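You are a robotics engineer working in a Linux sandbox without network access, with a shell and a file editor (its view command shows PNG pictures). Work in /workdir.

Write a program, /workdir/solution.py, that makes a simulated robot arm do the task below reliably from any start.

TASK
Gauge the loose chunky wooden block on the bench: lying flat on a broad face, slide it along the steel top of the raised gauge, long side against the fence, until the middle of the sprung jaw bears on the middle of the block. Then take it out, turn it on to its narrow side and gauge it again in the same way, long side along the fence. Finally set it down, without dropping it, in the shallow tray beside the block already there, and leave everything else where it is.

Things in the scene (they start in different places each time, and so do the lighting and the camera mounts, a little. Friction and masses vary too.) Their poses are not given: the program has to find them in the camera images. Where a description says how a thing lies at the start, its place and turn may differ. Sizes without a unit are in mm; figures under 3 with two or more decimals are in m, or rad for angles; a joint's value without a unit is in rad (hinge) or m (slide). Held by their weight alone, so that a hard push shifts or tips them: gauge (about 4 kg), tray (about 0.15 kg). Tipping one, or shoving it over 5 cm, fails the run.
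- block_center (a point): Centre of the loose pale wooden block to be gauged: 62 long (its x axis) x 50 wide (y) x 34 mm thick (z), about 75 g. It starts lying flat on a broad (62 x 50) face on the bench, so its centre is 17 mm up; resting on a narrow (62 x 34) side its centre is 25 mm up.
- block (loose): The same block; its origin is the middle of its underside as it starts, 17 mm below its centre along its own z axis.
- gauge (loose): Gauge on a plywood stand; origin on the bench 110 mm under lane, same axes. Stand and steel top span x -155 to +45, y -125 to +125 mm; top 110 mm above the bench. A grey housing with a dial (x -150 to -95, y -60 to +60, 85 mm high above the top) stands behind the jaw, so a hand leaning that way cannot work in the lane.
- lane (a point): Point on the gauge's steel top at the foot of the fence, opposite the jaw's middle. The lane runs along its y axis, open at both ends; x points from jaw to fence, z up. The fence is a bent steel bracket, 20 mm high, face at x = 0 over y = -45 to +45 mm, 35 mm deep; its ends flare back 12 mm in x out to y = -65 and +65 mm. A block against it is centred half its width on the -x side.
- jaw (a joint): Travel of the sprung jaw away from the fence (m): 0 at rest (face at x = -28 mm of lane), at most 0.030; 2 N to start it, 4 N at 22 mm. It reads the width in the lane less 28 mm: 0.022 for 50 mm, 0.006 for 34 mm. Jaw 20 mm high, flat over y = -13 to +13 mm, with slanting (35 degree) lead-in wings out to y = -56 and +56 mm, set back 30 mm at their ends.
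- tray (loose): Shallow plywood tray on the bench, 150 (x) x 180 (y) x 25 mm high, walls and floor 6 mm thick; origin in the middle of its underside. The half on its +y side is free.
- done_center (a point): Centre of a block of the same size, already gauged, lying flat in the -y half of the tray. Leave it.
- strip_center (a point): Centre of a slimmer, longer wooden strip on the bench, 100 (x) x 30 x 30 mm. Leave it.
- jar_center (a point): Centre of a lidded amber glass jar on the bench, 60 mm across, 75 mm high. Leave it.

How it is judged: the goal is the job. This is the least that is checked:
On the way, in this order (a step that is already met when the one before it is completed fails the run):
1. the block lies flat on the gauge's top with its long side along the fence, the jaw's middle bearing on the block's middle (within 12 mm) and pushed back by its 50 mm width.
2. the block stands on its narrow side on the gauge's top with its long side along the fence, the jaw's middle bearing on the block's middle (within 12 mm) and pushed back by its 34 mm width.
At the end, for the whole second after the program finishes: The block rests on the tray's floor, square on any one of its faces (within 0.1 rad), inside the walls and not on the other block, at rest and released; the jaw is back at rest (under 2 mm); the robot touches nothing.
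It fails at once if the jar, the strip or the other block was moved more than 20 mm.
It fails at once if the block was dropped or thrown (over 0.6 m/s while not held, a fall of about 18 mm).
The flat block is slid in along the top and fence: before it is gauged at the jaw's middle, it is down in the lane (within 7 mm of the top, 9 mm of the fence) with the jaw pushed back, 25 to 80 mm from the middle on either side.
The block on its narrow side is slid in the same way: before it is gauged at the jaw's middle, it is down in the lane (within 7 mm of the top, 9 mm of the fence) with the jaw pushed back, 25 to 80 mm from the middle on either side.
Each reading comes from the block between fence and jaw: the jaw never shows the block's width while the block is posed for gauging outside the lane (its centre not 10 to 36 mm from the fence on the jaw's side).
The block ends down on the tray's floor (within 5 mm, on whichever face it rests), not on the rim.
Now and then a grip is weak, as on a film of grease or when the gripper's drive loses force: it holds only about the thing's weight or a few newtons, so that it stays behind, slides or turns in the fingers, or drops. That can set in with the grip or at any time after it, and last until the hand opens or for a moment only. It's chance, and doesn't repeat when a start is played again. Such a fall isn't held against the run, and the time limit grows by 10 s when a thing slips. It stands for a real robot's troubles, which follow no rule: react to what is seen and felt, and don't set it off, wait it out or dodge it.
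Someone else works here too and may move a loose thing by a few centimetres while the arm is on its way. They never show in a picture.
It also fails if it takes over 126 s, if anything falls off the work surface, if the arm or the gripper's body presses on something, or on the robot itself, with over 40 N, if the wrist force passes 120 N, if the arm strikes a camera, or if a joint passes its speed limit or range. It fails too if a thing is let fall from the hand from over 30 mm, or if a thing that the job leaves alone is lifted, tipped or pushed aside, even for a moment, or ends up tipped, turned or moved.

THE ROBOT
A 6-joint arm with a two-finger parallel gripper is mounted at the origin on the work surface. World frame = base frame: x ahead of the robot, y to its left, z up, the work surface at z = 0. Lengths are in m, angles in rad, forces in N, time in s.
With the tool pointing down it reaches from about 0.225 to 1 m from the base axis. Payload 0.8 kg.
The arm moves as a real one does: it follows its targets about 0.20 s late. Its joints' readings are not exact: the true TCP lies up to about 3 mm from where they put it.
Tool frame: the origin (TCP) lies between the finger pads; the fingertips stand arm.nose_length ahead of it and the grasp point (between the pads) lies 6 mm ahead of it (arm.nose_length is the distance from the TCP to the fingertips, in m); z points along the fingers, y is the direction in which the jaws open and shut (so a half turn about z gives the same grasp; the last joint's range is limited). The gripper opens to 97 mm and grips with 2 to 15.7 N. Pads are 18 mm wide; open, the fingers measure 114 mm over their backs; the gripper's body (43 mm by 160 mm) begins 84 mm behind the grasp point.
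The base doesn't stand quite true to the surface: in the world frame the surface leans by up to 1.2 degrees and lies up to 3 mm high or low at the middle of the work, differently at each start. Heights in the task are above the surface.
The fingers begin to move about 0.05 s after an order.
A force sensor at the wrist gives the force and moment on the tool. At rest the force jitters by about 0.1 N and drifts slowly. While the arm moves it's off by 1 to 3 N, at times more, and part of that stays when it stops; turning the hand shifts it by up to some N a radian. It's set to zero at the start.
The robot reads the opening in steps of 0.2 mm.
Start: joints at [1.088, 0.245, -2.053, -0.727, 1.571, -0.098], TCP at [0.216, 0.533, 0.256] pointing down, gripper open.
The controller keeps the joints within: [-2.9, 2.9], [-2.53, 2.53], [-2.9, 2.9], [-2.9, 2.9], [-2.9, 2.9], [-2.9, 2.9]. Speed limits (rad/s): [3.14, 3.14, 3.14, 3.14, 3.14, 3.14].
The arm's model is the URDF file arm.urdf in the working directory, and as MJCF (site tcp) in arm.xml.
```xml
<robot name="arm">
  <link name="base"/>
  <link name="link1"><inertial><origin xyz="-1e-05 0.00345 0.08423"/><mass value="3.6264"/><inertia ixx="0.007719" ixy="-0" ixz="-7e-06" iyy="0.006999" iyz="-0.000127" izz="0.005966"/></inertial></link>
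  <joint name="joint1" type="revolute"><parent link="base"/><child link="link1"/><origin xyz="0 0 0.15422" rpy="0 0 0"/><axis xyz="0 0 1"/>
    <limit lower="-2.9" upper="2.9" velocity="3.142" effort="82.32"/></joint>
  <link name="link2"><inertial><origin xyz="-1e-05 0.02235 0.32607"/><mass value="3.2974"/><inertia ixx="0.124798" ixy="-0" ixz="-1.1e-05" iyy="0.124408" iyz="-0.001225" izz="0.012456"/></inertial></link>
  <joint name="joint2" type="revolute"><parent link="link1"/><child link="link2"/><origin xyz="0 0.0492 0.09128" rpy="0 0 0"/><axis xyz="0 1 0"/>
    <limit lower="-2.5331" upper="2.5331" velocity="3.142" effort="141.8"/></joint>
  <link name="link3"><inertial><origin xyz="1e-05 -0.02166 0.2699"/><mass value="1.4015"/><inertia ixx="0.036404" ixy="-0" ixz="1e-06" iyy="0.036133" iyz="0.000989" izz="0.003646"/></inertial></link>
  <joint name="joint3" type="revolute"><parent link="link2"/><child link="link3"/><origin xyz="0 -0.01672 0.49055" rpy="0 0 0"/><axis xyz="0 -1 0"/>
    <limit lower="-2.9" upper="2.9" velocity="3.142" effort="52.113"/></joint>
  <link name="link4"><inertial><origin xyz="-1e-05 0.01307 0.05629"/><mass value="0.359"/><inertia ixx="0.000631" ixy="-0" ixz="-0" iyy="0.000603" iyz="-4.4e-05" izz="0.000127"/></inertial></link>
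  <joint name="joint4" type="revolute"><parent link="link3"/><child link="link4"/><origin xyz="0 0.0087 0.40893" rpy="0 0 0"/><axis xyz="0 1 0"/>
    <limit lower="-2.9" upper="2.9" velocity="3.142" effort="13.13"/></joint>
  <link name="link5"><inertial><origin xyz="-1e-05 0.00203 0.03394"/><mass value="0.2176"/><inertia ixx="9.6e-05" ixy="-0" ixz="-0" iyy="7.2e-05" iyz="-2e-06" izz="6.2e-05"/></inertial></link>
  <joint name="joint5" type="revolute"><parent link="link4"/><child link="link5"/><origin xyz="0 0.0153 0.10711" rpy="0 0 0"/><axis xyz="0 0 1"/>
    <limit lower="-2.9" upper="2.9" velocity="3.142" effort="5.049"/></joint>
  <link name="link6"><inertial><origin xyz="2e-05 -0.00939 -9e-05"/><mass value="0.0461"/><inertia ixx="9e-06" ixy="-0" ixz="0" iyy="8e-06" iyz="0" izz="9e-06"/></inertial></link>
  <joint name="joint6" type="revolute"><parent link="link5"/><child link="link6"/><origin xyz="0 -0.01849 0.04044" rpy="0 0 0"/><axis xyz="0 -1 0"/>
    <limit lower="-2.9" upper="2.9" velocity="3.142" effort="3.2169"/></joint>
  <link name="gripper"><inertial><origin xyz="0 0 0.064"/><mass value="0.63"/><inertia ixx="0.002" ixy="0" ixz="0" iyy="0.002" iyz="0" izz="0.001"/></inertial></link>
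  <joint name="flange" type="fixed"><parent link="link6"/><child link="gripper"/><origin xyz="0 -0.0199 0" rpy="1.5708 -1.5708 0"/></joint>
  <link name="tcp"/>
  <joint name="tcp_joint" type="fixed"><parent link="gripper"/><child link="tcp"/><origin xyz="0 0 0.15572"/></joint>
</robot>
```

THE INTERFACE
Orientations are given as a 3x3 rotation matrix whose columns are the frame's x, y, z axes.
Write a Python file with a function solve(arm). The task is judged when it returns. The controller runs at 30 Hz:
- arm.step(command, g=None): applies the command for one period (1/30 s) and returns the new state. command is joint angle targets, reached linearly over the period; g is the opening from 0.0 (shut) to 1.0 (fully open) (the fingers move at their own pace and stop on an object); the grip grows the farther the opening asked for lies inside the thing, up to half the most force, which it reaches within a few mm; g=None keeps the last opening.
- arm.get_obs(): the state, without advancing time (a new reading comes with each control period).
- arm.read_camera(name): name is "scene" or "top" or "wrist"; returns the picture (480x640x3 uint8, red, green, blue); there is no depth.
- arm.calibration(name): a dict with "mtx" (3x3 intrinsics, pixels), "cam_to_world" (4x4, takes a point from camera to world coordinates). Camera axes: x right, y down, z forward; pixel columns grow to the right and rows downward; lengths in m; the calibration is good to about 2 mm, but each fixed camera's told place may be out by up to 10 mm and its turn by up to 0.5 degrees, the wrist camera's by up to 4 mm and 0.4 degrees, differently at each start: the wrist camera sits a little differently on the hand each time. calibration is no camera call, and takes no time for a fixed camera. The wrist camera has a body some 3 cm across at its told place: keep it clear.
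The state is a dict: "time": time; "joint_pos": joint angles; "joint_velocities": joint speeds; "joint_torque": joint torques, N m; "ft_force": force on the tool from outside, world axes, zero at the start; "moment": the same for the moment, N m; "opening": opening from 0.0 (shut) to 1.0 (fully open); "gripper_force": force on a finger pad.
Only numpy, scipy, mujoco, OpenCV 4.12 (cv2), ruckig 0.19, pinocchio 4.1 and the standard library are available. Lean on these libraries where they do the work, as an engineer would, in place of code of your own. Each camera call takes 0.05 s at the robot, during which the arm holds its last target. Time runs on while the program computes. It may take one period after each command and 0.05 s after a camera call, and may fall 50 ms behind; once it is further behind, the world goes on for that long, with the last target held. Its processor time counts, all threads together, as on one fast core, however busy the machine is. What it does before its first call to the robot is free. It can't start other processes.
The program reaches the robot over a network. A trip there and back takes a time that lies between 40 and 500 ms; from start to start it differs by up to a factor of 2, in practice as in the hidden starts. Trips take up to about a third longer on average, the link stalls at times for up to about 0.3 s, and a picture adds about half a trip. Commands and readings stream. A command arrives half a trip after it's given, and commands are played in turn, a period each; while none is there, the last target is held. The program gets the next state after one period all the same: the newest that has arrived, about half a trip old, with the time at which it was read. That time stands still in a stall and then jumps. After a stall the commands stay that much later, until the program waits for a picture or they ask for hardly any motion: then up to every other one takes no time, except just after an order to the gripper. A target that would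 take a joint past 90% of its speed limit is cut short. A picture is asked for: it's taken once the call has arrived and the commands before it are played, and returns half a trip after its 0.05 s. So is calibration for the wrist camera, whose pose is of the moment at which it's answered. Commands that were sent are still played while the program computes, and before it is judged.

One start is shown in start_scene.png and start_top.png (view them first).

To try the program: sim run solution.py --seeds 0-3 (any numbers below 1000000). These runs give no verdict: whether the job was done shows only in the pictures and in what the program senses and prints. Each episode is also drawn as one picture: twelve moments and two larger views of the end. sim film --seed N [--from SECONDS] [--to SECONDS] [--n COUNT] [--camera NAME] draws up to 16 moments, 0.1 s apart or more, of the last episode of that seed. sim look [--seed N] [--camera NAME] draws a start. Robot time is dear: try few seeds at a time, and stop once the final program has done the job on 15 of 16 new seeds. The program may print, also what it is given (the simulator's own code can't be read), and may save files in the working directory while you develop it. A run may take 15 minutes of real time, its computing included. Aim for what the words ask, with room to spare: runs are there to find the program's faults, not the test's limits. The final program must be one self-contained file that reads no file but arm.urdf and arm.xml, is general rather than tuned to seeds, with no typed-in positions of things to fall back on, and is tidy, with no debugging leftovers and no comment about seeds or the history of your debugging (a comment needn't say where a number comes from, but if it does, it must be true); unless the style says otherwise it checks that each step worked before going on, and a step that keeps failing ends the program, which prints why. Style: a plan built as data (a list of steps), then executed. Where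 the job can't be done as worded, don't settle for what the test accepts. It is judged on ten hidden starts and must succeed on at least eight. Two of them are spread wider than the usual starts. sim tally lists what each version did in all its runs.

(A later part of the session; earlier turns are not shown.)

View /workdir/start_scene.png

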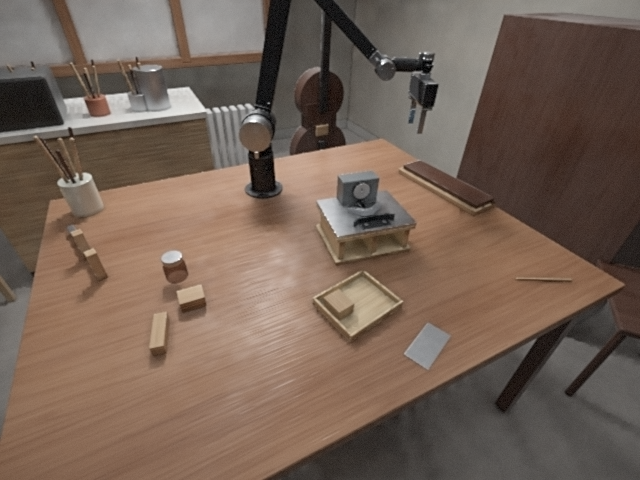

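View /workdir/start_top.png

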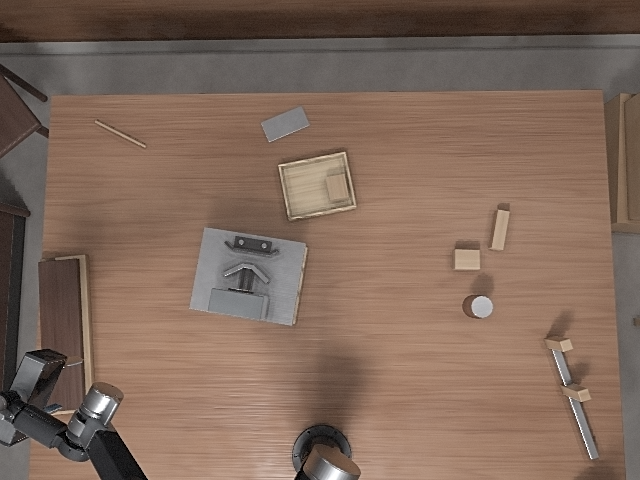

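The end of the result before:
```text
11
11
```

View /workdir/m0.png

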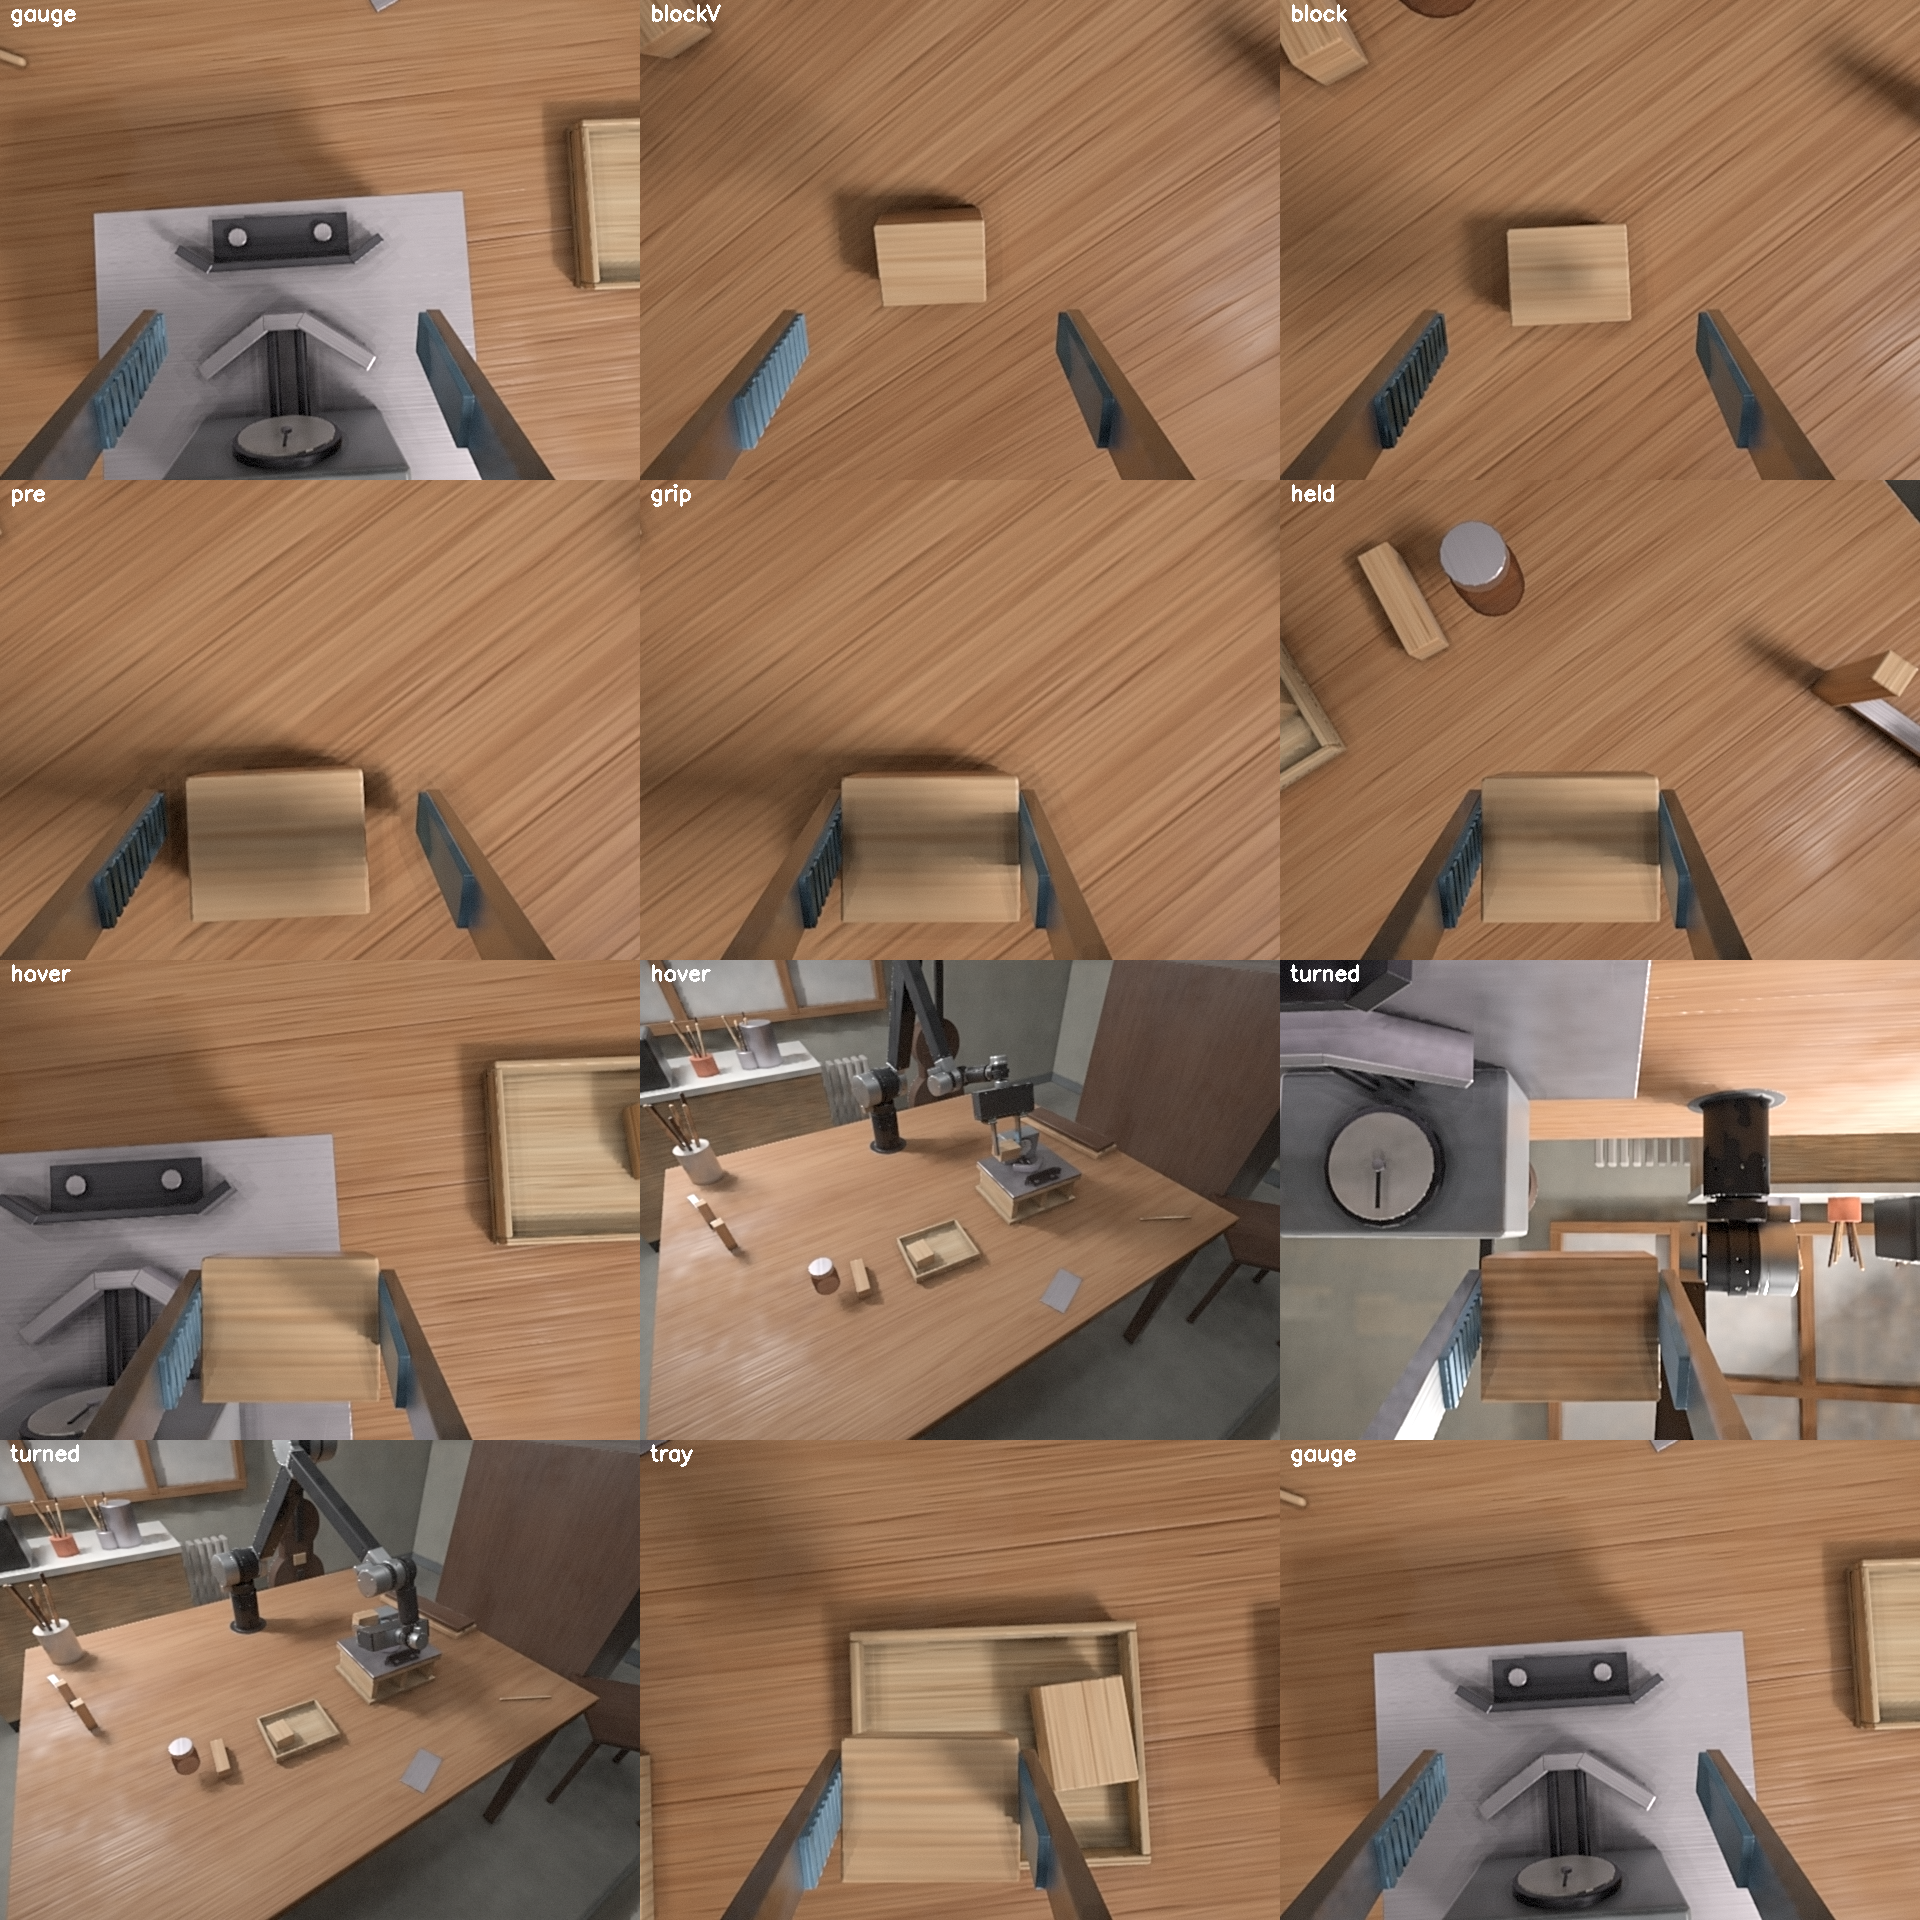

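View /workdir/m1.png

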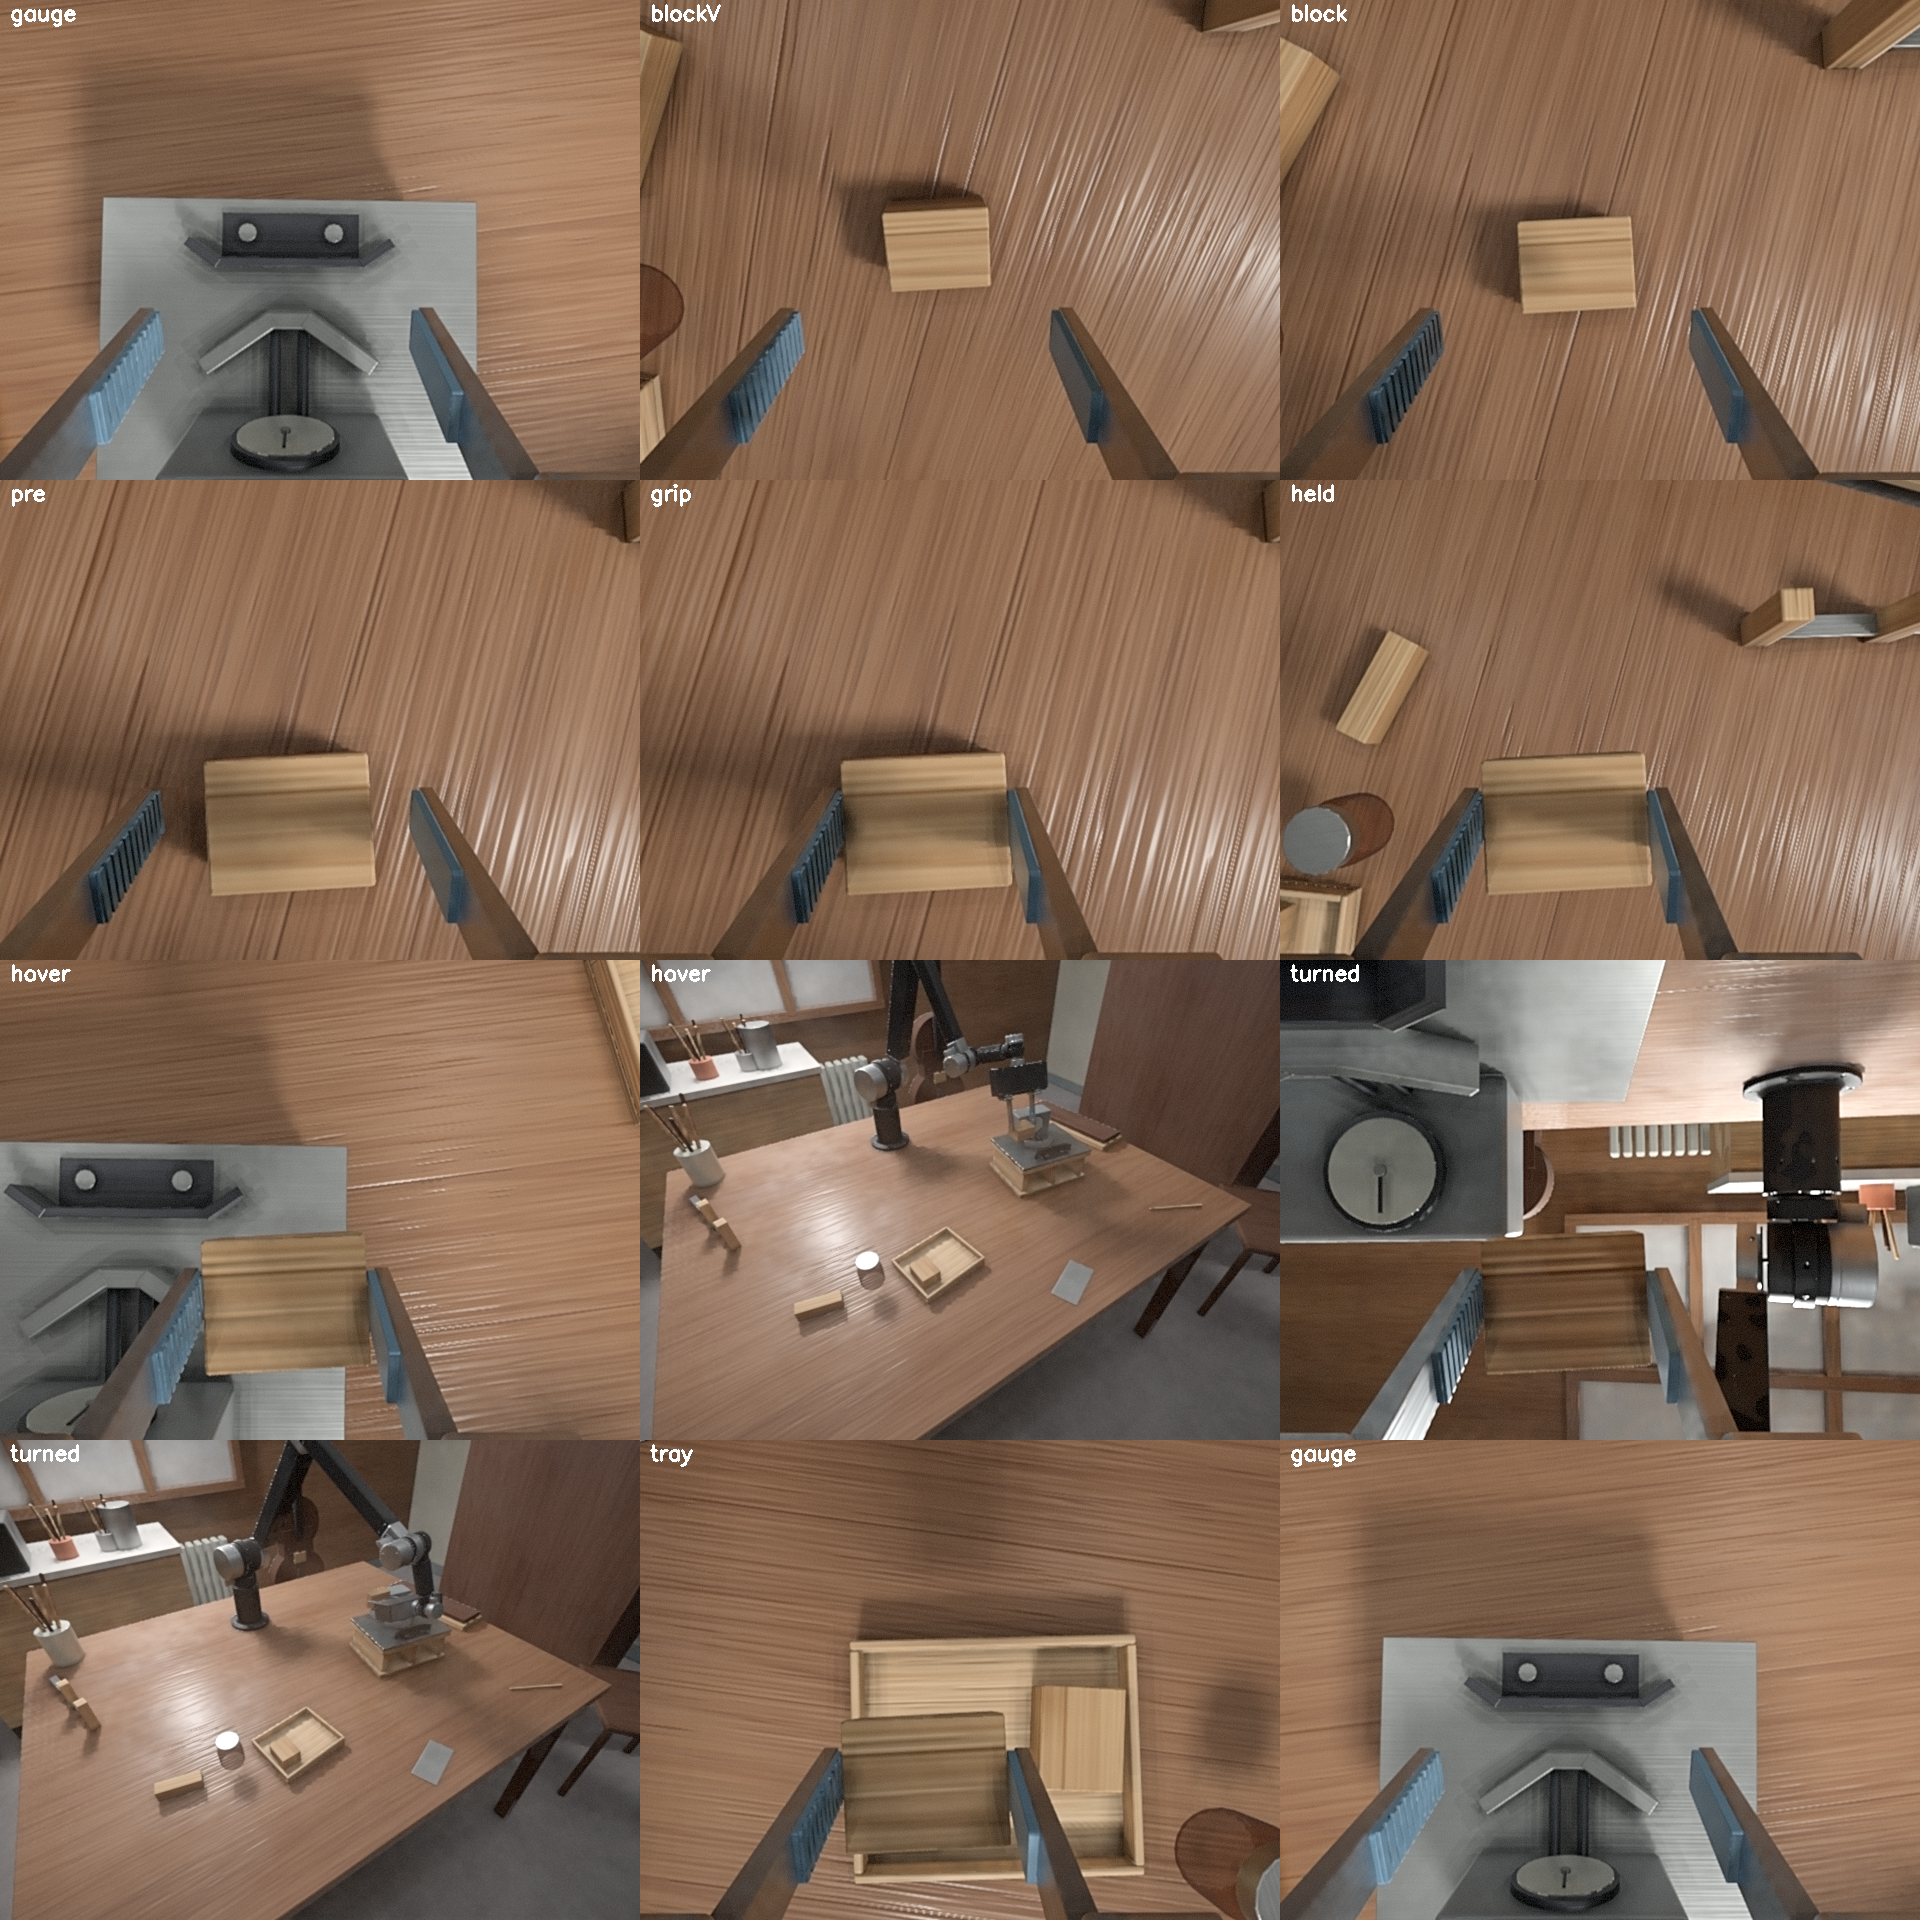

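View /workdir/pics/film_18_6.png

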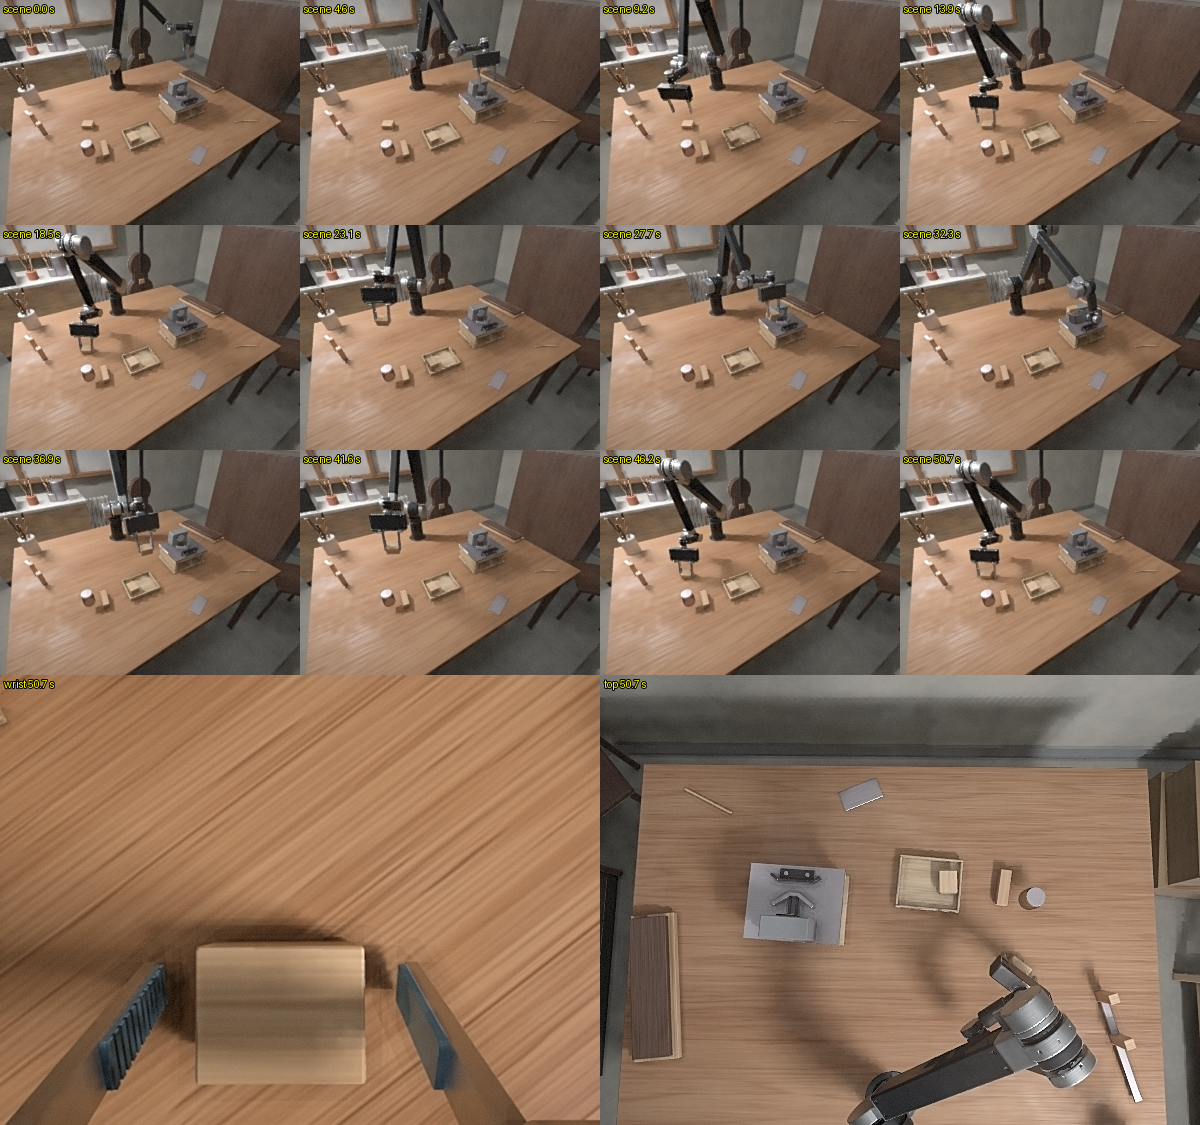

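```bash
cd /workdir; cat > an.py <<'E'
import pickle,glob
exec(open('probe.py').read())
np.set_printoptions(precision=2,suppress=True,linewidth=200)
for f in sorted(glob.glob('d/p2_*')):
    S,log,pics=pickle.load(open(f,'rb'))
    for p in pics:
        if p[1]=='wrist':
            o=p[4];print(p[0],round(o['time'],2),1000*(np.linalg.inv(fk(o['joint_pos']))@p[3]['cam_to_world'])[:3,3],o['ft_force'],o['opening']*97,o['gripper_force'])
    for i in list(range(0,len(log)-160,12))+list(range(len(log)-160,len(log),4)):
        q,g,o=log[i];print(i,round(o['time'],2),g,1000*(fk(o['joint_pos'])-fk(q))[:3,3],round(1000*fk(q)[2,3],1),o['ft_force'],o['moment'],round(o['opening']*97,1),round(o['gripper_force'],1)) if f==sorted(glob.glob('d/p2_*'))[0] or i>len(log)-160 else 0
E
python an.py
```

```text
start 1.65 [  82.98    9.38 -135.39] [0.03 0.03 0.09] 96.95981772990888 0.0
gauge 5.28 [  82.98    9.38 -135.4 ] [ 0.18 -1.21  0.26] 96.95981772990888 0.0
blockV 10.15 [  82.99    9.39 -135.4 ] [ 0.38 -1.78  0.07] 96.95981772990888 0.0
block 12.5 [  82.98    9.39 -135.4 ] [ 0.07 -1.54  0.56] 96.95981772990888 0.0
pre 15.38 [  82.99    9.38 -135.39] [ 0.2  -1.25  0.74] 96.95981772990888 0.0
grip 18.77 [  82.98    9.38 -135.4 ] [ 0.3  -1.41  0.75] 62.298591549295764 7.8415341675281525
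held 22.13 [  82.99    9.39 -135.4 ] [ 0.2  -1.35 -0.33] 62.298591549295764 7.841197997331619
hover 25.98 [  82.99    9.39 -135.4 ] [ 0.47 -0.73 -0.12] 62.298591549295764 7.841329425573349
turned 31.18 [  82.98    9.38 -135.4 ] [-0.66 -0.84 -1.23] 62.298591549295764 7.842071503400803
tray 38.96 [  82.99    9.38 -135.39] [ 0.37 -0.93 -0.28] 62.298591549295764 7.841229736804962
0 0.0 None [0. 0. 0.] 254.7 [0. 0. 0.] [ 0.   -0.01  0.01] 97.0 0.0
12 0.32 None [0.   0.01 0.  ] 254.7 [ 0.01 -0.01 -0.04] [-0.01  0.01  0.  ] 97.0 0.0
24 2.05 None [-1.16  0.33  0.04] 254.7 [-0.05  0.02  0.02] [ 0. -0.  0.] 97.0 0.0
36 2.45 None [-51.26  17.76   2.09] 252.6 [-0.46  0.09  0.06] [0.01 0.02 0.02] 97.0 0.0
48 2.85 None [-130.24   73.47    5.9 ] 249.2 [-0.91  0.06 -0.02] [-0.    0.04 -0.  ] 97.0 0.0
60 3.25 None [-126.49  125.12    2.73] 248.7 [-0.76  0.29  1.16] [-0.03  0.06  0.01] 97.0 0.0
72 3.64 None [-58.41  91.58   0.5 ] 249.8 [-0.83 -0.53  0.2 ] [-0.03  0.09  0.01] 97.0 0.0
84 4.05 None [-7.34 15.13  0.9 ] 250.0 [ 0.26 -1.28  0.73] [-0.05  0.14  0.01] 97.0 0.0
96 4.45 None [-0.24  0.65  0.17] 250.0 [ 0.46 -0.81  0.19] [-0.02  0.15  0.04] 97.0 0.0
108 5.52 None [-1.43  5.01  0.32] 249.7 [ 0.22 -1.14  0.26] [-0.02  0.14  0.03] 97.0 0.0
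120 5.92 None [-15.58  71.81   4.27] 245.2 [ 0.29 -0.66  0.43] [0.   0.16 0.03] 97.0 0.0
132 6.32 None [ -2.44 174.4    5.69] 235.7 [0.43 0.34 0.2 ] [0.02 0.15 0.04] 97.0 0.0
144 6.72 None [ 64.73 206.12   6.18] 225.9 [1.17 0.1  0.98] [0.02 0.09 0.05] 97.0 0.0
156 7.11 None [104.87 143.83   3.03] 219.5 [-0.68 -0.24  1.73] [-0.    0.11  0.03] 97.0 0.0
168 7.52 None [62.58 54.29 -1.35] 217.2 [ 0.01 -3.02 -1.14] [0.01 0.14 0.03] 97.0 0.0
180 7.91 None [ 9.79  7.4  -1.85] 215.5 [-0.24 -1.86  0.53] [0.03 0.14 0.04] 97.0 0.0
192 8.32 None [ 0.27  0.71 43.64] 172.0 [ 0.29 -1.61  0.6 ] [0.04 0.13 0.04] 97.0 0.0
204 8.72 None [-3.85 -0.09 42.4 ] 137.2 [ 0.07 -1.81  1.78] [0.01 0.07 0.05] 97.0 0.0
216 9.11 None [-3.   -0.41  4.75] 137.0 [-0.02 -1.37 -0.43] [-0.03 -0.    0.05] 97.0 0.0
228 10.18 None [0.06 0.04 0.01] 137.0 [ 0.31 -1.78  0.09] [-0.05  0.01  0.06] 97.0 0.0
240 10.57 None [ 9.23 -7.   11.37] 125.5 [ 0.35 -1.95  0.27] [-0.07 -0.    0.07] 97.0 0.0
252 10.97 None [ 21.68 -14.22  22.22] 107.7 [-0.05 -2.07  0.55] [-0.01  0.03  0.05] 97.0 0.0
264 11.37 None [ 6.98 -2.89  2.75] 106.6 [-0.08 -1.59 -0.35] [0.03 0.13 0.05] 97.0 0.0
276 11.78 None [ 1.65 -0.29  0.6 ] 106.6 [ 0.51 -1.46  0.77] [0.03 0.15 0.05] 97.0 0.0
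288 12.82 None [-1.79  1.29  5.49] 101.1 [ 0.18 -1.6   0.59] [0.04 0.14 0.04] 97.0 0.0
300 13.23 None [-11.35   8.88  29.15] 72.1 [ 0.87 -1.65  0.66] [0.02 0.13 0.05] 97.0 0.0
312 13.62 None [-12.21   7.81  34.33] 41.7 [ 0.18 -1.09  0.12] [0.03 0.14 0.05] 97.0 0.0
324 14.02 None [-3.55  2.74 10.76] 34.6 [ 0.27 -1.6  -0.07] [0.03 0.14 0.05] 97.0 0.0
336 14.43 None [-0.09  0.1   0.48] 34.6 [ 0.31 -1.05  0.41] [0.06 0.13 0.03] 97.0 0.0
348 15.51 0.55 [-0. -0.  0.] 34.6 [ 0.3  -1.28  0.62] [0.04 0.13 0.05] 97.0 0.0
360 15.91 0.55 [-0.01 -0.02  0.01] 34.6 [ 0.44 -1.17  0.65] [0.05 0.11 0.04] 67.5 0.1
372 16.3 0.55 [-0.04 -0.03 -0.  ] 34.6 [ 0.29 -1.32  0.82] [0.04 0.1  0.04] 62.3 7.8
384 16.69 0.0 [-0.04 -0.05  0.01] 34.6 [ 0.37 -1.44  0.78] [0.05 0.1  0.04] 62.3 7.8
396 17.05 0.0 [-0.03 -0.03  0.01] 34.6 [ 0.29 -1.32  0.9 ] [0.04 0.1  0.04] 62.3 7.8
408 17.5 None [-0.03 -0.04  0.01] 34.6 [ 0.35 -1.26  0.78] [0.04 0.1  0.04] 62.3 7.8
420 17.9 None [-0.03 -0.04  0.02] 34.6 [ 0.32 -1.41  0.81] [0.04 0.1  0.05] 62.3 7.8
432 18.99 None [-0.06 -0.03 -2.93] 37.6 [ 0.31 -1.32  0.81] [0.04 0.09 0.03] 62.3 7.8
444 19.4 None [ -0.45   0.33 -41.28] 76.0 [ 0.33 -1.62  0.69] [-0.04  0.09  0.05] 62.3 7.8
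456 19.79 None [  0.54  -1.29 -83.66] 152.8 [ 0.97 -1.93 -1.19] [0.07 0.17 0.03] 62.3 7.8
468 20.19 None [ -0.76   0.13 -84.86] 225.5 [ 0.51 -1.51  0.81] [0.04 0.17 0.04] 62.3 7.8
480 20.6 None [ -1.55   1.96 -40.52] 255.9 [-0.22 -1.51  0.15] [0.06 0.17 0.04] 62.3 7.8
492 20.99 None [-0.89  1.27 -5.29] 257.0 [-0.42 -1.23 -0.17] [0.06 0.17 0.03] 62.3 7.8
504 21.4 None [-0.11  0.24 -0.59] 257.0 [ 0.4  -1.53 -0.37] [0.06 0.18 0.04] 62.3 7.8
516 22.47 None [-7.8  -6.51  0.61] 256.4 [ 0.25 -1.37 -0.41] [0.08 0.16 0.03] 62.3 7.8
528 22.87 None [-52.09 -51.16   6.11] 251.8 [ 0.14 -0.99 -0.32] [0.05 0.19 0.03] 62.3 7.8
540 23.26 None [ -83.92 -124.95   11.98] 242.6 [ 0.82 -2.45 -1.43] [0.01 0.19 0.01] 62.3 7.8
552 23.67 None [ -54.15 -174.42   14.43] 231.6 [ 0.67 -2.14 -0.83] [0.   0.18 0.03] 62.3 7.8
564 24.07 None [  -4.17 -144.52   12.06] 223.2 [ 1.05 -0.58  0.28] [0.02 0.17 0.04] 62.3 7.8
576 24.47 None [  7.88 -58.93   6.34] 220.1 [-0.47 -0.51 -1.31] [0.02 0.2  0.06] 62.3 7.8
588 24.87 None [ 0.87 -5.18  1.39] 220.0 [ 0.53 -0.79 -0.72] [-0.01  0.19  0.03] 62.3 7.8
600 25.27 None [ 0.08 -0.37  0.08] 220.0 [ 0.47 -0.95 -0.01] [-0.02  0.21  0.03] 62.3 7.8
612 27.15 None [ 0.01 -0.   -0.  ] 220.0 [ 0.53 -0.79 -0.11] [-0.01  0.19  0.02] 62.3 7.8
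624 27.55 None [-0.23  0.85 -2.41] 220.0 [ 0.29 -0.67 -0.39] [-0.01  0.19  0.03] 62.3 7.8
636 27.95 None [-1.14  3.31 -4.26] 220.0 [ 0.47 -1.44 -0.58] [-0.03  0.13  0.02] 62.3 7.8
648 28.34 None [-0.87  3.37 -2.53] 220.0 [ 2.02 -1.06 -0.94] [-0.02 -0.06  0.05] 62.3 7.8
660 28.74 None [-0.48  3.33  1.08] 220.0 [ 0.05 -0.39 -1.99] [-0.06 -0.27  0.03] 62.3 7.8
672 29.15 None [-0.54  3.17  1.3 ] 220.0 [-0.16 -0.74 -2.49] [-0.06 -0.48  0.04] 62.3 7.8
684 29.55 None [-0.48  3.15  1.31] 220.0 [ 0.25 -0.57 -1.64] [-0.06 -0.59  0.02] 62.3 7.8
696 29.95 None [-0.35  2.48  1.  ] 220.0 [-0.6  -0.42 -1.64] [-0.07 -0.61  0.01] 62.3 7.8
708 30.35 None [-0.    0.06  0.2 ] 220.0 [-0.59 -0.99 -1.44] [-0.05 -0.62  0.02] 62.3 7.8
720 31.82 None [ 0.01 -0.03 -0.17] 220.2 [-0.69 -0.83 -1.26] [-0.06 -0.6   0.  ] 62.3 7.8
732 32.23 None [ 0.91  0.06 -3.21] 222.7 [-0.73 -0.84 -1.13] [-0.06 -0.61  0.03] 62.3 7.8
744 32.62 None [ 1.4  -0.91 -7.84] 229.1 [-0.43 -0.29 -1.06] [-0.05 -0.6   0.01] 62.3 7.8
756 33.02 None [  2.33  -3.34 -11.34] 238.3 [-0.3  -0.04 -1.46] [-0.07 -0.52  0.03] 62.3 7.8
768 33.42 None [  2.63  -3.33 -11.72] 248.1 [-0.3  -1.25 -1.64] [-0.05 -0.36  0.03] 62.3 7.8
780 33.83 None [ 2.7  -3.23 -9.3 ] 255.6 [ 0.77 -0.94 -0.6 ] [-0.04 -0.11  0.04] 62.3 7.8
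792 34.22 None [ 2.21 -3.13 -5.17] 259.4 [ 0.08 -1.45 -0.99] [-0.02  0.07  0.04] 62.3 7.8
804 34.62 None [ 1.42 -3.17  3.45] 260.0 [ 0.16 -0.58 -0.58] [-0.01  0.17  0.03] 62.3 7.8
816 35.02 None [-6.67 13.66  1.01] 259.9 [ 0.17 -1.21 -0.47] [-0.03  0.2   0.03] 62.3 7.8
828 35.42 None [-26.68  62.14  -1.48] 259.7 [ 1.31 -0.44 -0.51] [0.02 0.19 0.03] 62.3 7.8
840 35.81 None [-25.63  92.4   -1.24] 259.7 [ 0.24 -0.85 -1.36] [-0.02  0.19  0.03] 62.3 7.8
852 36.21 None [-10.72  70.18  -1.53] 259.9 [ 0.83 -0.93  0.83] [-0.02  0.18  0.03] 62.3 7.8
864 36.62 None [-1.7  16.54 -0.62] 260.0 [ 0.36 -0.73 -0.02] [-0.02  0.19  0.02] 62.3 7.8
876 37.02 None [-0.06  0.7  44.96] 214.8 [ 0.3  -0.95 -0.28] [-0.02  0.2   0.02] 62.3 7.8
888 37.42 None [ 4.13 -0.68 81.25] 144.3 [ 0.74 -2.24 -0.25] [-0.02  0.22  0.03] 62.3 7.8
900 37.83 None [ 3.32 -0.6  12.39] 140.0 [ 1.41 -0.74 -1.26] [-0.01  0.19  0.04] 62.3 7.8
912 38.23 None [ 0.69 -0.12  1.17] 140.0 [ 0.63 -0.9  -0.6 ] [-0.02  0.19  0.03] 62.3 7.8
924 39.29 None [  0.     0.   -25.17] 165.2 [ 0.42 -0.97 -0.25] [-0.01  0.22  0.02] 62.3 7.8
936 39.69 None [ -3.25   0.68 -90.14] 245.4 [-0.03 -0.89 -1.14] [-0.02  0.19  0.02] 62.3 7.8
948 40.09 None [ -2.91   1.74 -29.25] 260.0 [ 0.41 -0.41  0.09] [-0.01  0.19  0.02] 62.3 7.8
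960 40.49 None [17.39 45.23 -2.79] 260.1 [ 0.55 -1.03 -0.12] [-0.    0.18  0.02] 62.3 7.8
972 40.89 None [ 68.69 111.16   1.78] 259.8 [ 1.7  -0.49  0.47] [0.01 0.19 0.03] 62.3 7.8
984 41.29 None [102.17 102.48   2.9 ] 258.4 [ 1.13 -0.28 -1.38] [-0.01  0.18  0.05] 62.3 7.8
996 41.68 None [69.39 45.69  2.96] 257.1 [ 1.02 -1.59 -0.08] [0.05 0.19 0.01] 62.3 7.8
1008 42.09 None [11.61  4.87  2.1 ] 256.4 [-0.6  -1.69  0.12] [0.08 0.19 0.01] 62.3 7.8
1020 42.49 None [ 0.71 -0.05 26.55] 230.6 [ 0.24 -1.56 -0.67] [0.08 0.16 0.04] 62.3 7.8
1032 42.89 None [ 0.84 -0.64 73.77] 162.3 [-0.34 -1.7  -0.32] [0.08 0.15 0.05] 62.3 7.8
1044 43.29 None [ 1.35 -1.32 86.39] 86.0 [ 0.12 -2.09 -0.77] [0.06 0.17 0.05] 62.3 7.8
1056 43.59 None [ 1.18 -1.27 68.75] 44.8 [ 0.54 -1.38 -0.78] [0.07 0.17 0.05] 62.3 7.8
1061 43.86 None [-1.3   1.75 29.33] 40.9 [ 0.88 -0.98 -0.9 ] [0.1  0.18 0.04] 62.3 7.8
1065 43.99 None [-2.12  2.91 20.52] 40.6 [ 0.26 -1.48 -0.42] [0.09 0.16 0.07] 62.3 7.8
1069 44.12 None [-0.75  1.11 14.59] 40.6 [ 0.19 -0.72  0.22] [0.06 0.16 0.04] 62.3 7.8
1073 44.26 None [-0.33  0.57  6.51] 40.6 [ 0.58 -1.09 -0.65] [0.07 0.17 0.04] 62.3 7.8
1077 44.39 None [-0.25  0.43  1.82] 40.6 [ 0.18 -1.25 -0.8 ] [0.09 0.17 0.03] 62.3 7.8
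1081 44.52 None [-0.08  0.25  0.54] 40.6 [ 0.07 -1.31 -0.68] [0.07 0.17 0.03] 62.3 7.8
1085 44.65 None [0.04 0.07 0.34] 40.6 [ 0.37 -1.19 -0.44] [0.07 0.16 0.02] 62.3 7.8
1089 44.79 None [0.08 0.02 0.79] 40.1 [ 0.23 -1.51 -0.3 ] [0.07 0.18 0.03] 62.3 7.8
1093 44.92 None [0.08 0.03 1.22] 39.6 [ 0.25 -1.41 -0.44] [0.08 0.18 0.04] 62.3 7.8
1097 45.05 None [0.08 0.04 1.63] 39.0 [ 0.4  -1.55 -0.3 ] [0.07 0.18 0.04] 62.3 7.8
1101 45.18 None [0.07 0.04 1.8 ] 38.5 [ 0.43 -1.37 -0.26] [0.06 0.15 0.02] 62.3 7.8
1105 45.33 None [0.05 0.04 1.77] 38.0 [ 0.41 -1.37 -0.31] [0.06 0.16 0.03] 62.3 7.8
1109 45.46 None [0.05 0.06 1.75] 37.4 [ 0.69 -1.23 -0.37] [0.07 0.16 0.06] 62.3 7.8
1113 45.59 None [0.04 0.06 1.75] 36.9 [ 0.43 -1.17 -0.13] [0.06 0.16 0.05] 62.3 7.8
1117 45.72 None [-0.17 -0.17  1.8 ] 36.4 [ 0.38 -1.17 -0.01] [0.08 0.18 0.02] 62.3 7.8
1121 45.86 None [-0.21 -0.21  1.77] 35.8 [ 0.34 -1.32 -0.45] [0.08 0.19 0.04] 62.3 7.8
1125 45.99 None [-0.21 -0.21  1.76] 35.3 [ 0.44 -1.09 -0.38] [0.09 0.16 0.04] 62.3 7.8
1129 46.12 None [-0.2  -0.22  1.78] 34.8 [ 0.24 -1.2  -0.17] [0.07 0.17 0.04] 62.3 7.8
1133 46.26 None [-0.21 -0.22  1.77] 34.2 [ 0.34 -1.31 -0.4 ] [0.08 0.17 0.03] 62.3 7.8
1137 46.39 None [-0.21 -0.21  1.76] 33.7 [ 0.23 -1.31 -0.44] [0.08 0.18 0.04] 62.3 7.8
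1141 46.52 None [-0.2  -0.21  1.78] 33.2 [ 0.05 -1.51 -0.48] [0.07 0.16 0.03] 62.3 7.8
1145 46.66 None [-0.1  -0.32  2.02] 32.6 [-0.16 -1.08  1.63] [0.08 0.12 0.04] 62.3 7.8
1149 46.79 None [ 0.11 -0.51  2.54] 32.1 [-0.7  -0.68  4.99] [0.06 0.06 0.03] 62.3 7.8
1153 46.92 None [ 0.28 -0.67  3.02] 31.6 [-0.95  0.02  7.87] [0.03 0.01 0.06] 62.3 7.9
1157 47.06 None [ 0.47 -0.91  3.52] 31.0 [-1.11  0.25  9.88] [-0.   -0.05  0.07] 62.3 7.9
1161 47.18 None [ 0.64 -1.13  3.87] 30.6 [-1.41  0.5  11.65] [-0.05 -0.12  0.08] 62.3 7.9
1165 47.32 None [ 0.84 -1.34  3.77] 30.6 [-1.76  0.53 13.31] [-0.12 -0.15  0.08] 62.3 7.9
1169 47.46 None [ 0.98 -1.49  3.52] 30.6 [-1.43  0.75 14.22] [-0.18 -0.19  0.07] 62.3 7.9
1173 47.59 None [ 1.04 -1.55  3.22] 30.6 [-1.95  1.08 15.44] [-0.12 -0.22  0.12] 62.3 7.9
1177 47.73 None [ 1.05 -1.56  3.17] 30.6 [-1.67  0.74 15.8 ] [-0.19 -0.26  0.09] 62.3 7.9
1181 47.86 None [ 1.05 -1.56  3.18] 30.6 [-1.58  0.78 14.98] [-0.16 -0.24  0.1 ] 62.3 7.9
1185 47.98 None [ 1.05 -1.58  3.18] 30.6 [-1.51  0.77 15.06] [-0.16 -0.22  0.1 ] 62.3 7.9
1189 48.12 None [ 1.05 -1.56  3.17] 30.6 [-1.59  0.69 15.02] [-0.16 -0.23  0.11] 62.3 7.9
1193 48.26 1.0 [ 1.06 -1.55  3.16] 30.6 [-1.62  0.74 15.15] [-0.16 -0.24  0.1 ] 62.3 7.9
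1197 48.38 1.0 [ 1.07 -1.58  3.17] 30.6 [-1.65  0.83 15.03] [-0.16 -0.23  0.09] 62.3 7.9
1201 48.52 1.0 [ 0.51 -0.93  1.6 ] 30.6 [ 0.08 -0.75  0.69] [0.07 0.13 0.04] 66.3 0.0
1205 48.65 1.0 [ 0.1  -0.42  0.21] 30.6 [ 0.08 -0.91  0.31] [0.05 0.14 0.05] 84.4 0.0
1209 48.79 1.0 [ 0.01 -0.29 -0.05] 30.6 [ 0.05 -1.15  0.32] [0.04 0.14 0.04] 96.2 0.0
1213 48.92 1.0 [-0.04 -0.23 -0.17] 30.6 [ 0.09 -1.34  0.26] [0.04 0.13 0.02] 97.0 0.0
1217 49.05 1.0 [-0.06 -0.2  -0.22] 30.6 [ 0.15 -1.14  0.2 ] [0.04 0.14 0.04] 97.0 0.0
start 1.77 [  82.98    9.39 -135.39] [-0.04  0.    0.02] 96.95981772990888 0.0
gauge 5.47 [  82.99    9.38 -135.4 ] [-0.23 -0.3   0.41] 96.95981772990888 0.0
blockV 10.42 [  82.98    9.38 -135.39] [-0.98 -0.53  0.36] 96.95981772990888 0.0
block 12.88 [  82.98    9.38 -135.38] [-0.46 -0.65  0.14] 96.95981772990888 0.0
pre 15.82 [  82.99    9.37 -135.41] [-0.83 -1.03  0.02] 96.95981772990888 0.0
grip 19.27 [  82.98    9.38 -135.39] [-0.76 -0.98  0.11] 62.603976801988395 7.758248922473285
held 22.72 [  82.98    9.37 -135.4 ] [-0.64 -0.51 -0.93] 62.603976801988395 7.749075768515468
hover 26.66 [  82.98    9.37 -135.39] [-0.4  -0.75 -0.71] 62.603976801988395 7.749194989737589
turned 32.05 [  83.      9.38 -135.39] [ 0.06 -0.68 -1.6 ] 62.603976801988395 7.756073279888369
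tray 39.94 [  82.98    9.39 -135.39] [-0.25 -0.58 -0.61] 62.603976801988395 7.749292716180207
1065 44.97 None [-0.51 -0.79 46.52] 40.6 [-1.83 -0.62 -1.67] [ 0.18  0.07 -0.02] 62.6 7.7
1069 45.11 None [-2.    0.8  25.67] 40.6 [-0.73 -0.9  -0.95] [ 0.18  0.07 -0.02] 62.6 7.7
1073 45.24 None [-3.48  2.36 11.35] 40.6 [-0.83 -0.19 -0.64] [ 0.23  0.08 -0.02] 62.6 7.7
1077 45.38 None [-2.46  1.28  4.04] 40.6 [-1.07 -0.34 -0.72] [ 0.2   0.06 -0.02] 62.6 7.7
1081 45.51 None [-1.42  0.16  1.17] 40.6 [-0.85 -0.76 -1.08] [ 0.18  0.07 -0.01] 62.6 7.7
1085 45.64 None [-0.95 -0.38  0.51] 40.6 [-0.45 -0.91 -0.72] [ 0.19  0.06 -0.  ] 62.6 7.7
1089 45.77 None [-0.74 -0.58  0.91] 40.1 [-0.61 -0.44 -0.93] [ 0.19  0.07 -0.02] 62.6 7.7
1093 45.91 None [-0.66 -0.64  1.29] 39.6 [-0.52 -0.66 -0.71] [ 0.18  0.05 -0.  ] 62.6 7.7
1097 46.04 None [-0.66 -0.67  1.69] 39.0 [-0.7  -0.57 -0.65] [ 0.18  0.07 -0.01] 62.6 7.7
1101 46.17 None [-0.64 -0.66  1.85] 38.5 [-0.73 -0.44 -0.84] [ 0.19  0.07 -0.02] 62.6 7.7
1105 46.31 None [-0.55 -0.56  1.89] 38.0 [-0.62 -0.65 -0.93] [ 0.2   0.08 -0.01] 62.6 7.7
1109 46.43 None [-0.2  -0.18  1.93] 37.4 [-0.81 -0.78 -0.65] [ 0.18  0.07 -0.02] 62.6 7.7
1113 46.57 None [-0.04 -0.02  1.93] 36.9 [-0.52 -0.69 -0.97] [ 0.19  0.08 -0.03] 62.6 7.7
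1117 46.71 None [-0.01  0.    1.9 ] 36.4 [-0.75 -0.94 -0.98] [ 0.2   0.09 -0.02] 62.6 7.7
1121 46.84 None [-0.01 -0.02  1.91] 35.8 [-0.95 -0.58 -0.98] [ 0.18  0.07 -0.02] 62.6 7.7
1125 46.98 None [-0.01 -0.01  1.91] 35.3 [-1.01 -0.88 -1.18] [ 0.19  0.07 -0.02] 62.6 7.7
1129 47.11 None [-0.01 -0.    1.91] 34.8 [-1.02 -0.58 -0.89] [ 0.2   0.06 -0.01] 62.6 7.7
1133 47.23 None [-0.01  0.01  1.94] 34.2 [-0.87 -0.65 -0.74] [ 0.19  0.06 -0.01] 62.6 7.7
1137 47.38 None [0.   0.01 1.92] 33.7 [-0.66 -0.84 -0.52] [ 0.2   0.07 -0.02] 62.6 7.7
1141 47.51 None [ 0.   -0.    1.92] 33.2 [-0.61 -0.74 -0.75] [ 0.18  0.06 -0.03] 62.6 7.7
1145 47.63 None [ 0.02 -0.03  2.01] 32.6 [-0.74 -0.19 -0.03] [ 0.18  0.1  -0.02] 62.6 7.8
1149 47.77 None [ 0.22 -0.32  2.49] 32.1 [-1.25  0.09  2.62] [ 0.1   0.2  -0.05] 62.6 7.8
1153 47.91 None [ 0.43 -0.58  3.  ] 31.6 [-1.81  0.69  6.11] [-0.01  0.32 -0.07] 62.6 7.8
1157 48.04 None [ 0.62 -0.86  3.49] 31.0 [-2.3   0.83  8.11] [-0.11  0.43 -0.09] 62.6 7.8
1161 48.17 None [ 0.8  -1.16  3.87] 30.6 [-2.49  1.61  9.68] [-0.13  0.45 -0.08] 62.6 7.8
1165 48.31 None [ 1.01 -1.43  3.77] 30.6 [-2.79  1.47 11.05] [-0.21  0.43 -0.08] 62.6 7.8
1169 48.44 None [ 1.18 -1.65  3.68] 30.6 [-3.41  1.83 12.52] [-0.24  0.44 -0.13] 62.6 7.9
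1173 48.58 None [ 1.32 -1.83  3.64] 30.6 [-3.54  2.26 14.31] [-0.24  0.44 -0.14] 62.6 7.9
1177 48.71 None [ 1.35 -1.89  3.62] 30.6 [-3.35  1.88 13.53] [-0.33  0.37 -0.08] 62.6 7.9
1181 48.84 None [ 1.39 -1.92  3.6 ] 30.6 [-3.82  2.47 14.71] [-0.27  0.42 -0.13] 62.6 7.9
1185 48.97 None [ 1.37 -1.92  3.59] 30.6 [-3.73  2.3  14.82] [-0.29  0.42 -0.13] 62.6 7.9
1189 49.1 None [ 1.37 -1.92  3.6 ] 30.6 [-3.72  2.29 14.82] [-0.28  0.42 -0.13] 62.6 7.9
1193 49.24 1.0 [ 1.38 -1.93  3.61] 30.6 [-3.77  2.43 14.9 ] [-0.26  0.4  -0.12] 62.6 7.9
1197 49.38 1.0 [ 1.39 -1.93  3.61] 30.6 [-3.78  2.37 14.7 ] [-0.29  0.43 -0.13] 62.6 7.9
1201 49.49 1.0 [ 1.35 -1.62  3.08] 30.6 [ 0.12 -0.92 -0.06] [ 0.18 -0.06  0.02] 63.2 0.0
1205 49.64 1.0 [ 0.55 -0.81  0.51] 30.6 [-0.96 -0.33 -0.01] [ 0.14  0.07 -0.03] 81.1 0.0
1209 49.77 1.0 [ 0.49 -0.59  0.09] 30.6 [-0.55 -0.62  0.2 ] [ 0.16  0.04 -0.01] 95.1 0.0
1213 49.9 1.0 [ 0.46 -0.51 -0.03] 30.6 [-0.44 -0.66  0.27] [ 0.12  0.06 -0.01] 97.0 0.0
1217 50.03 1.0 [ 0.46 -0.46 -0.07] 30.6 [-0.55 -0.78  0.14] [ 0.15  0.05 -0.01] 97.0 0.0
```

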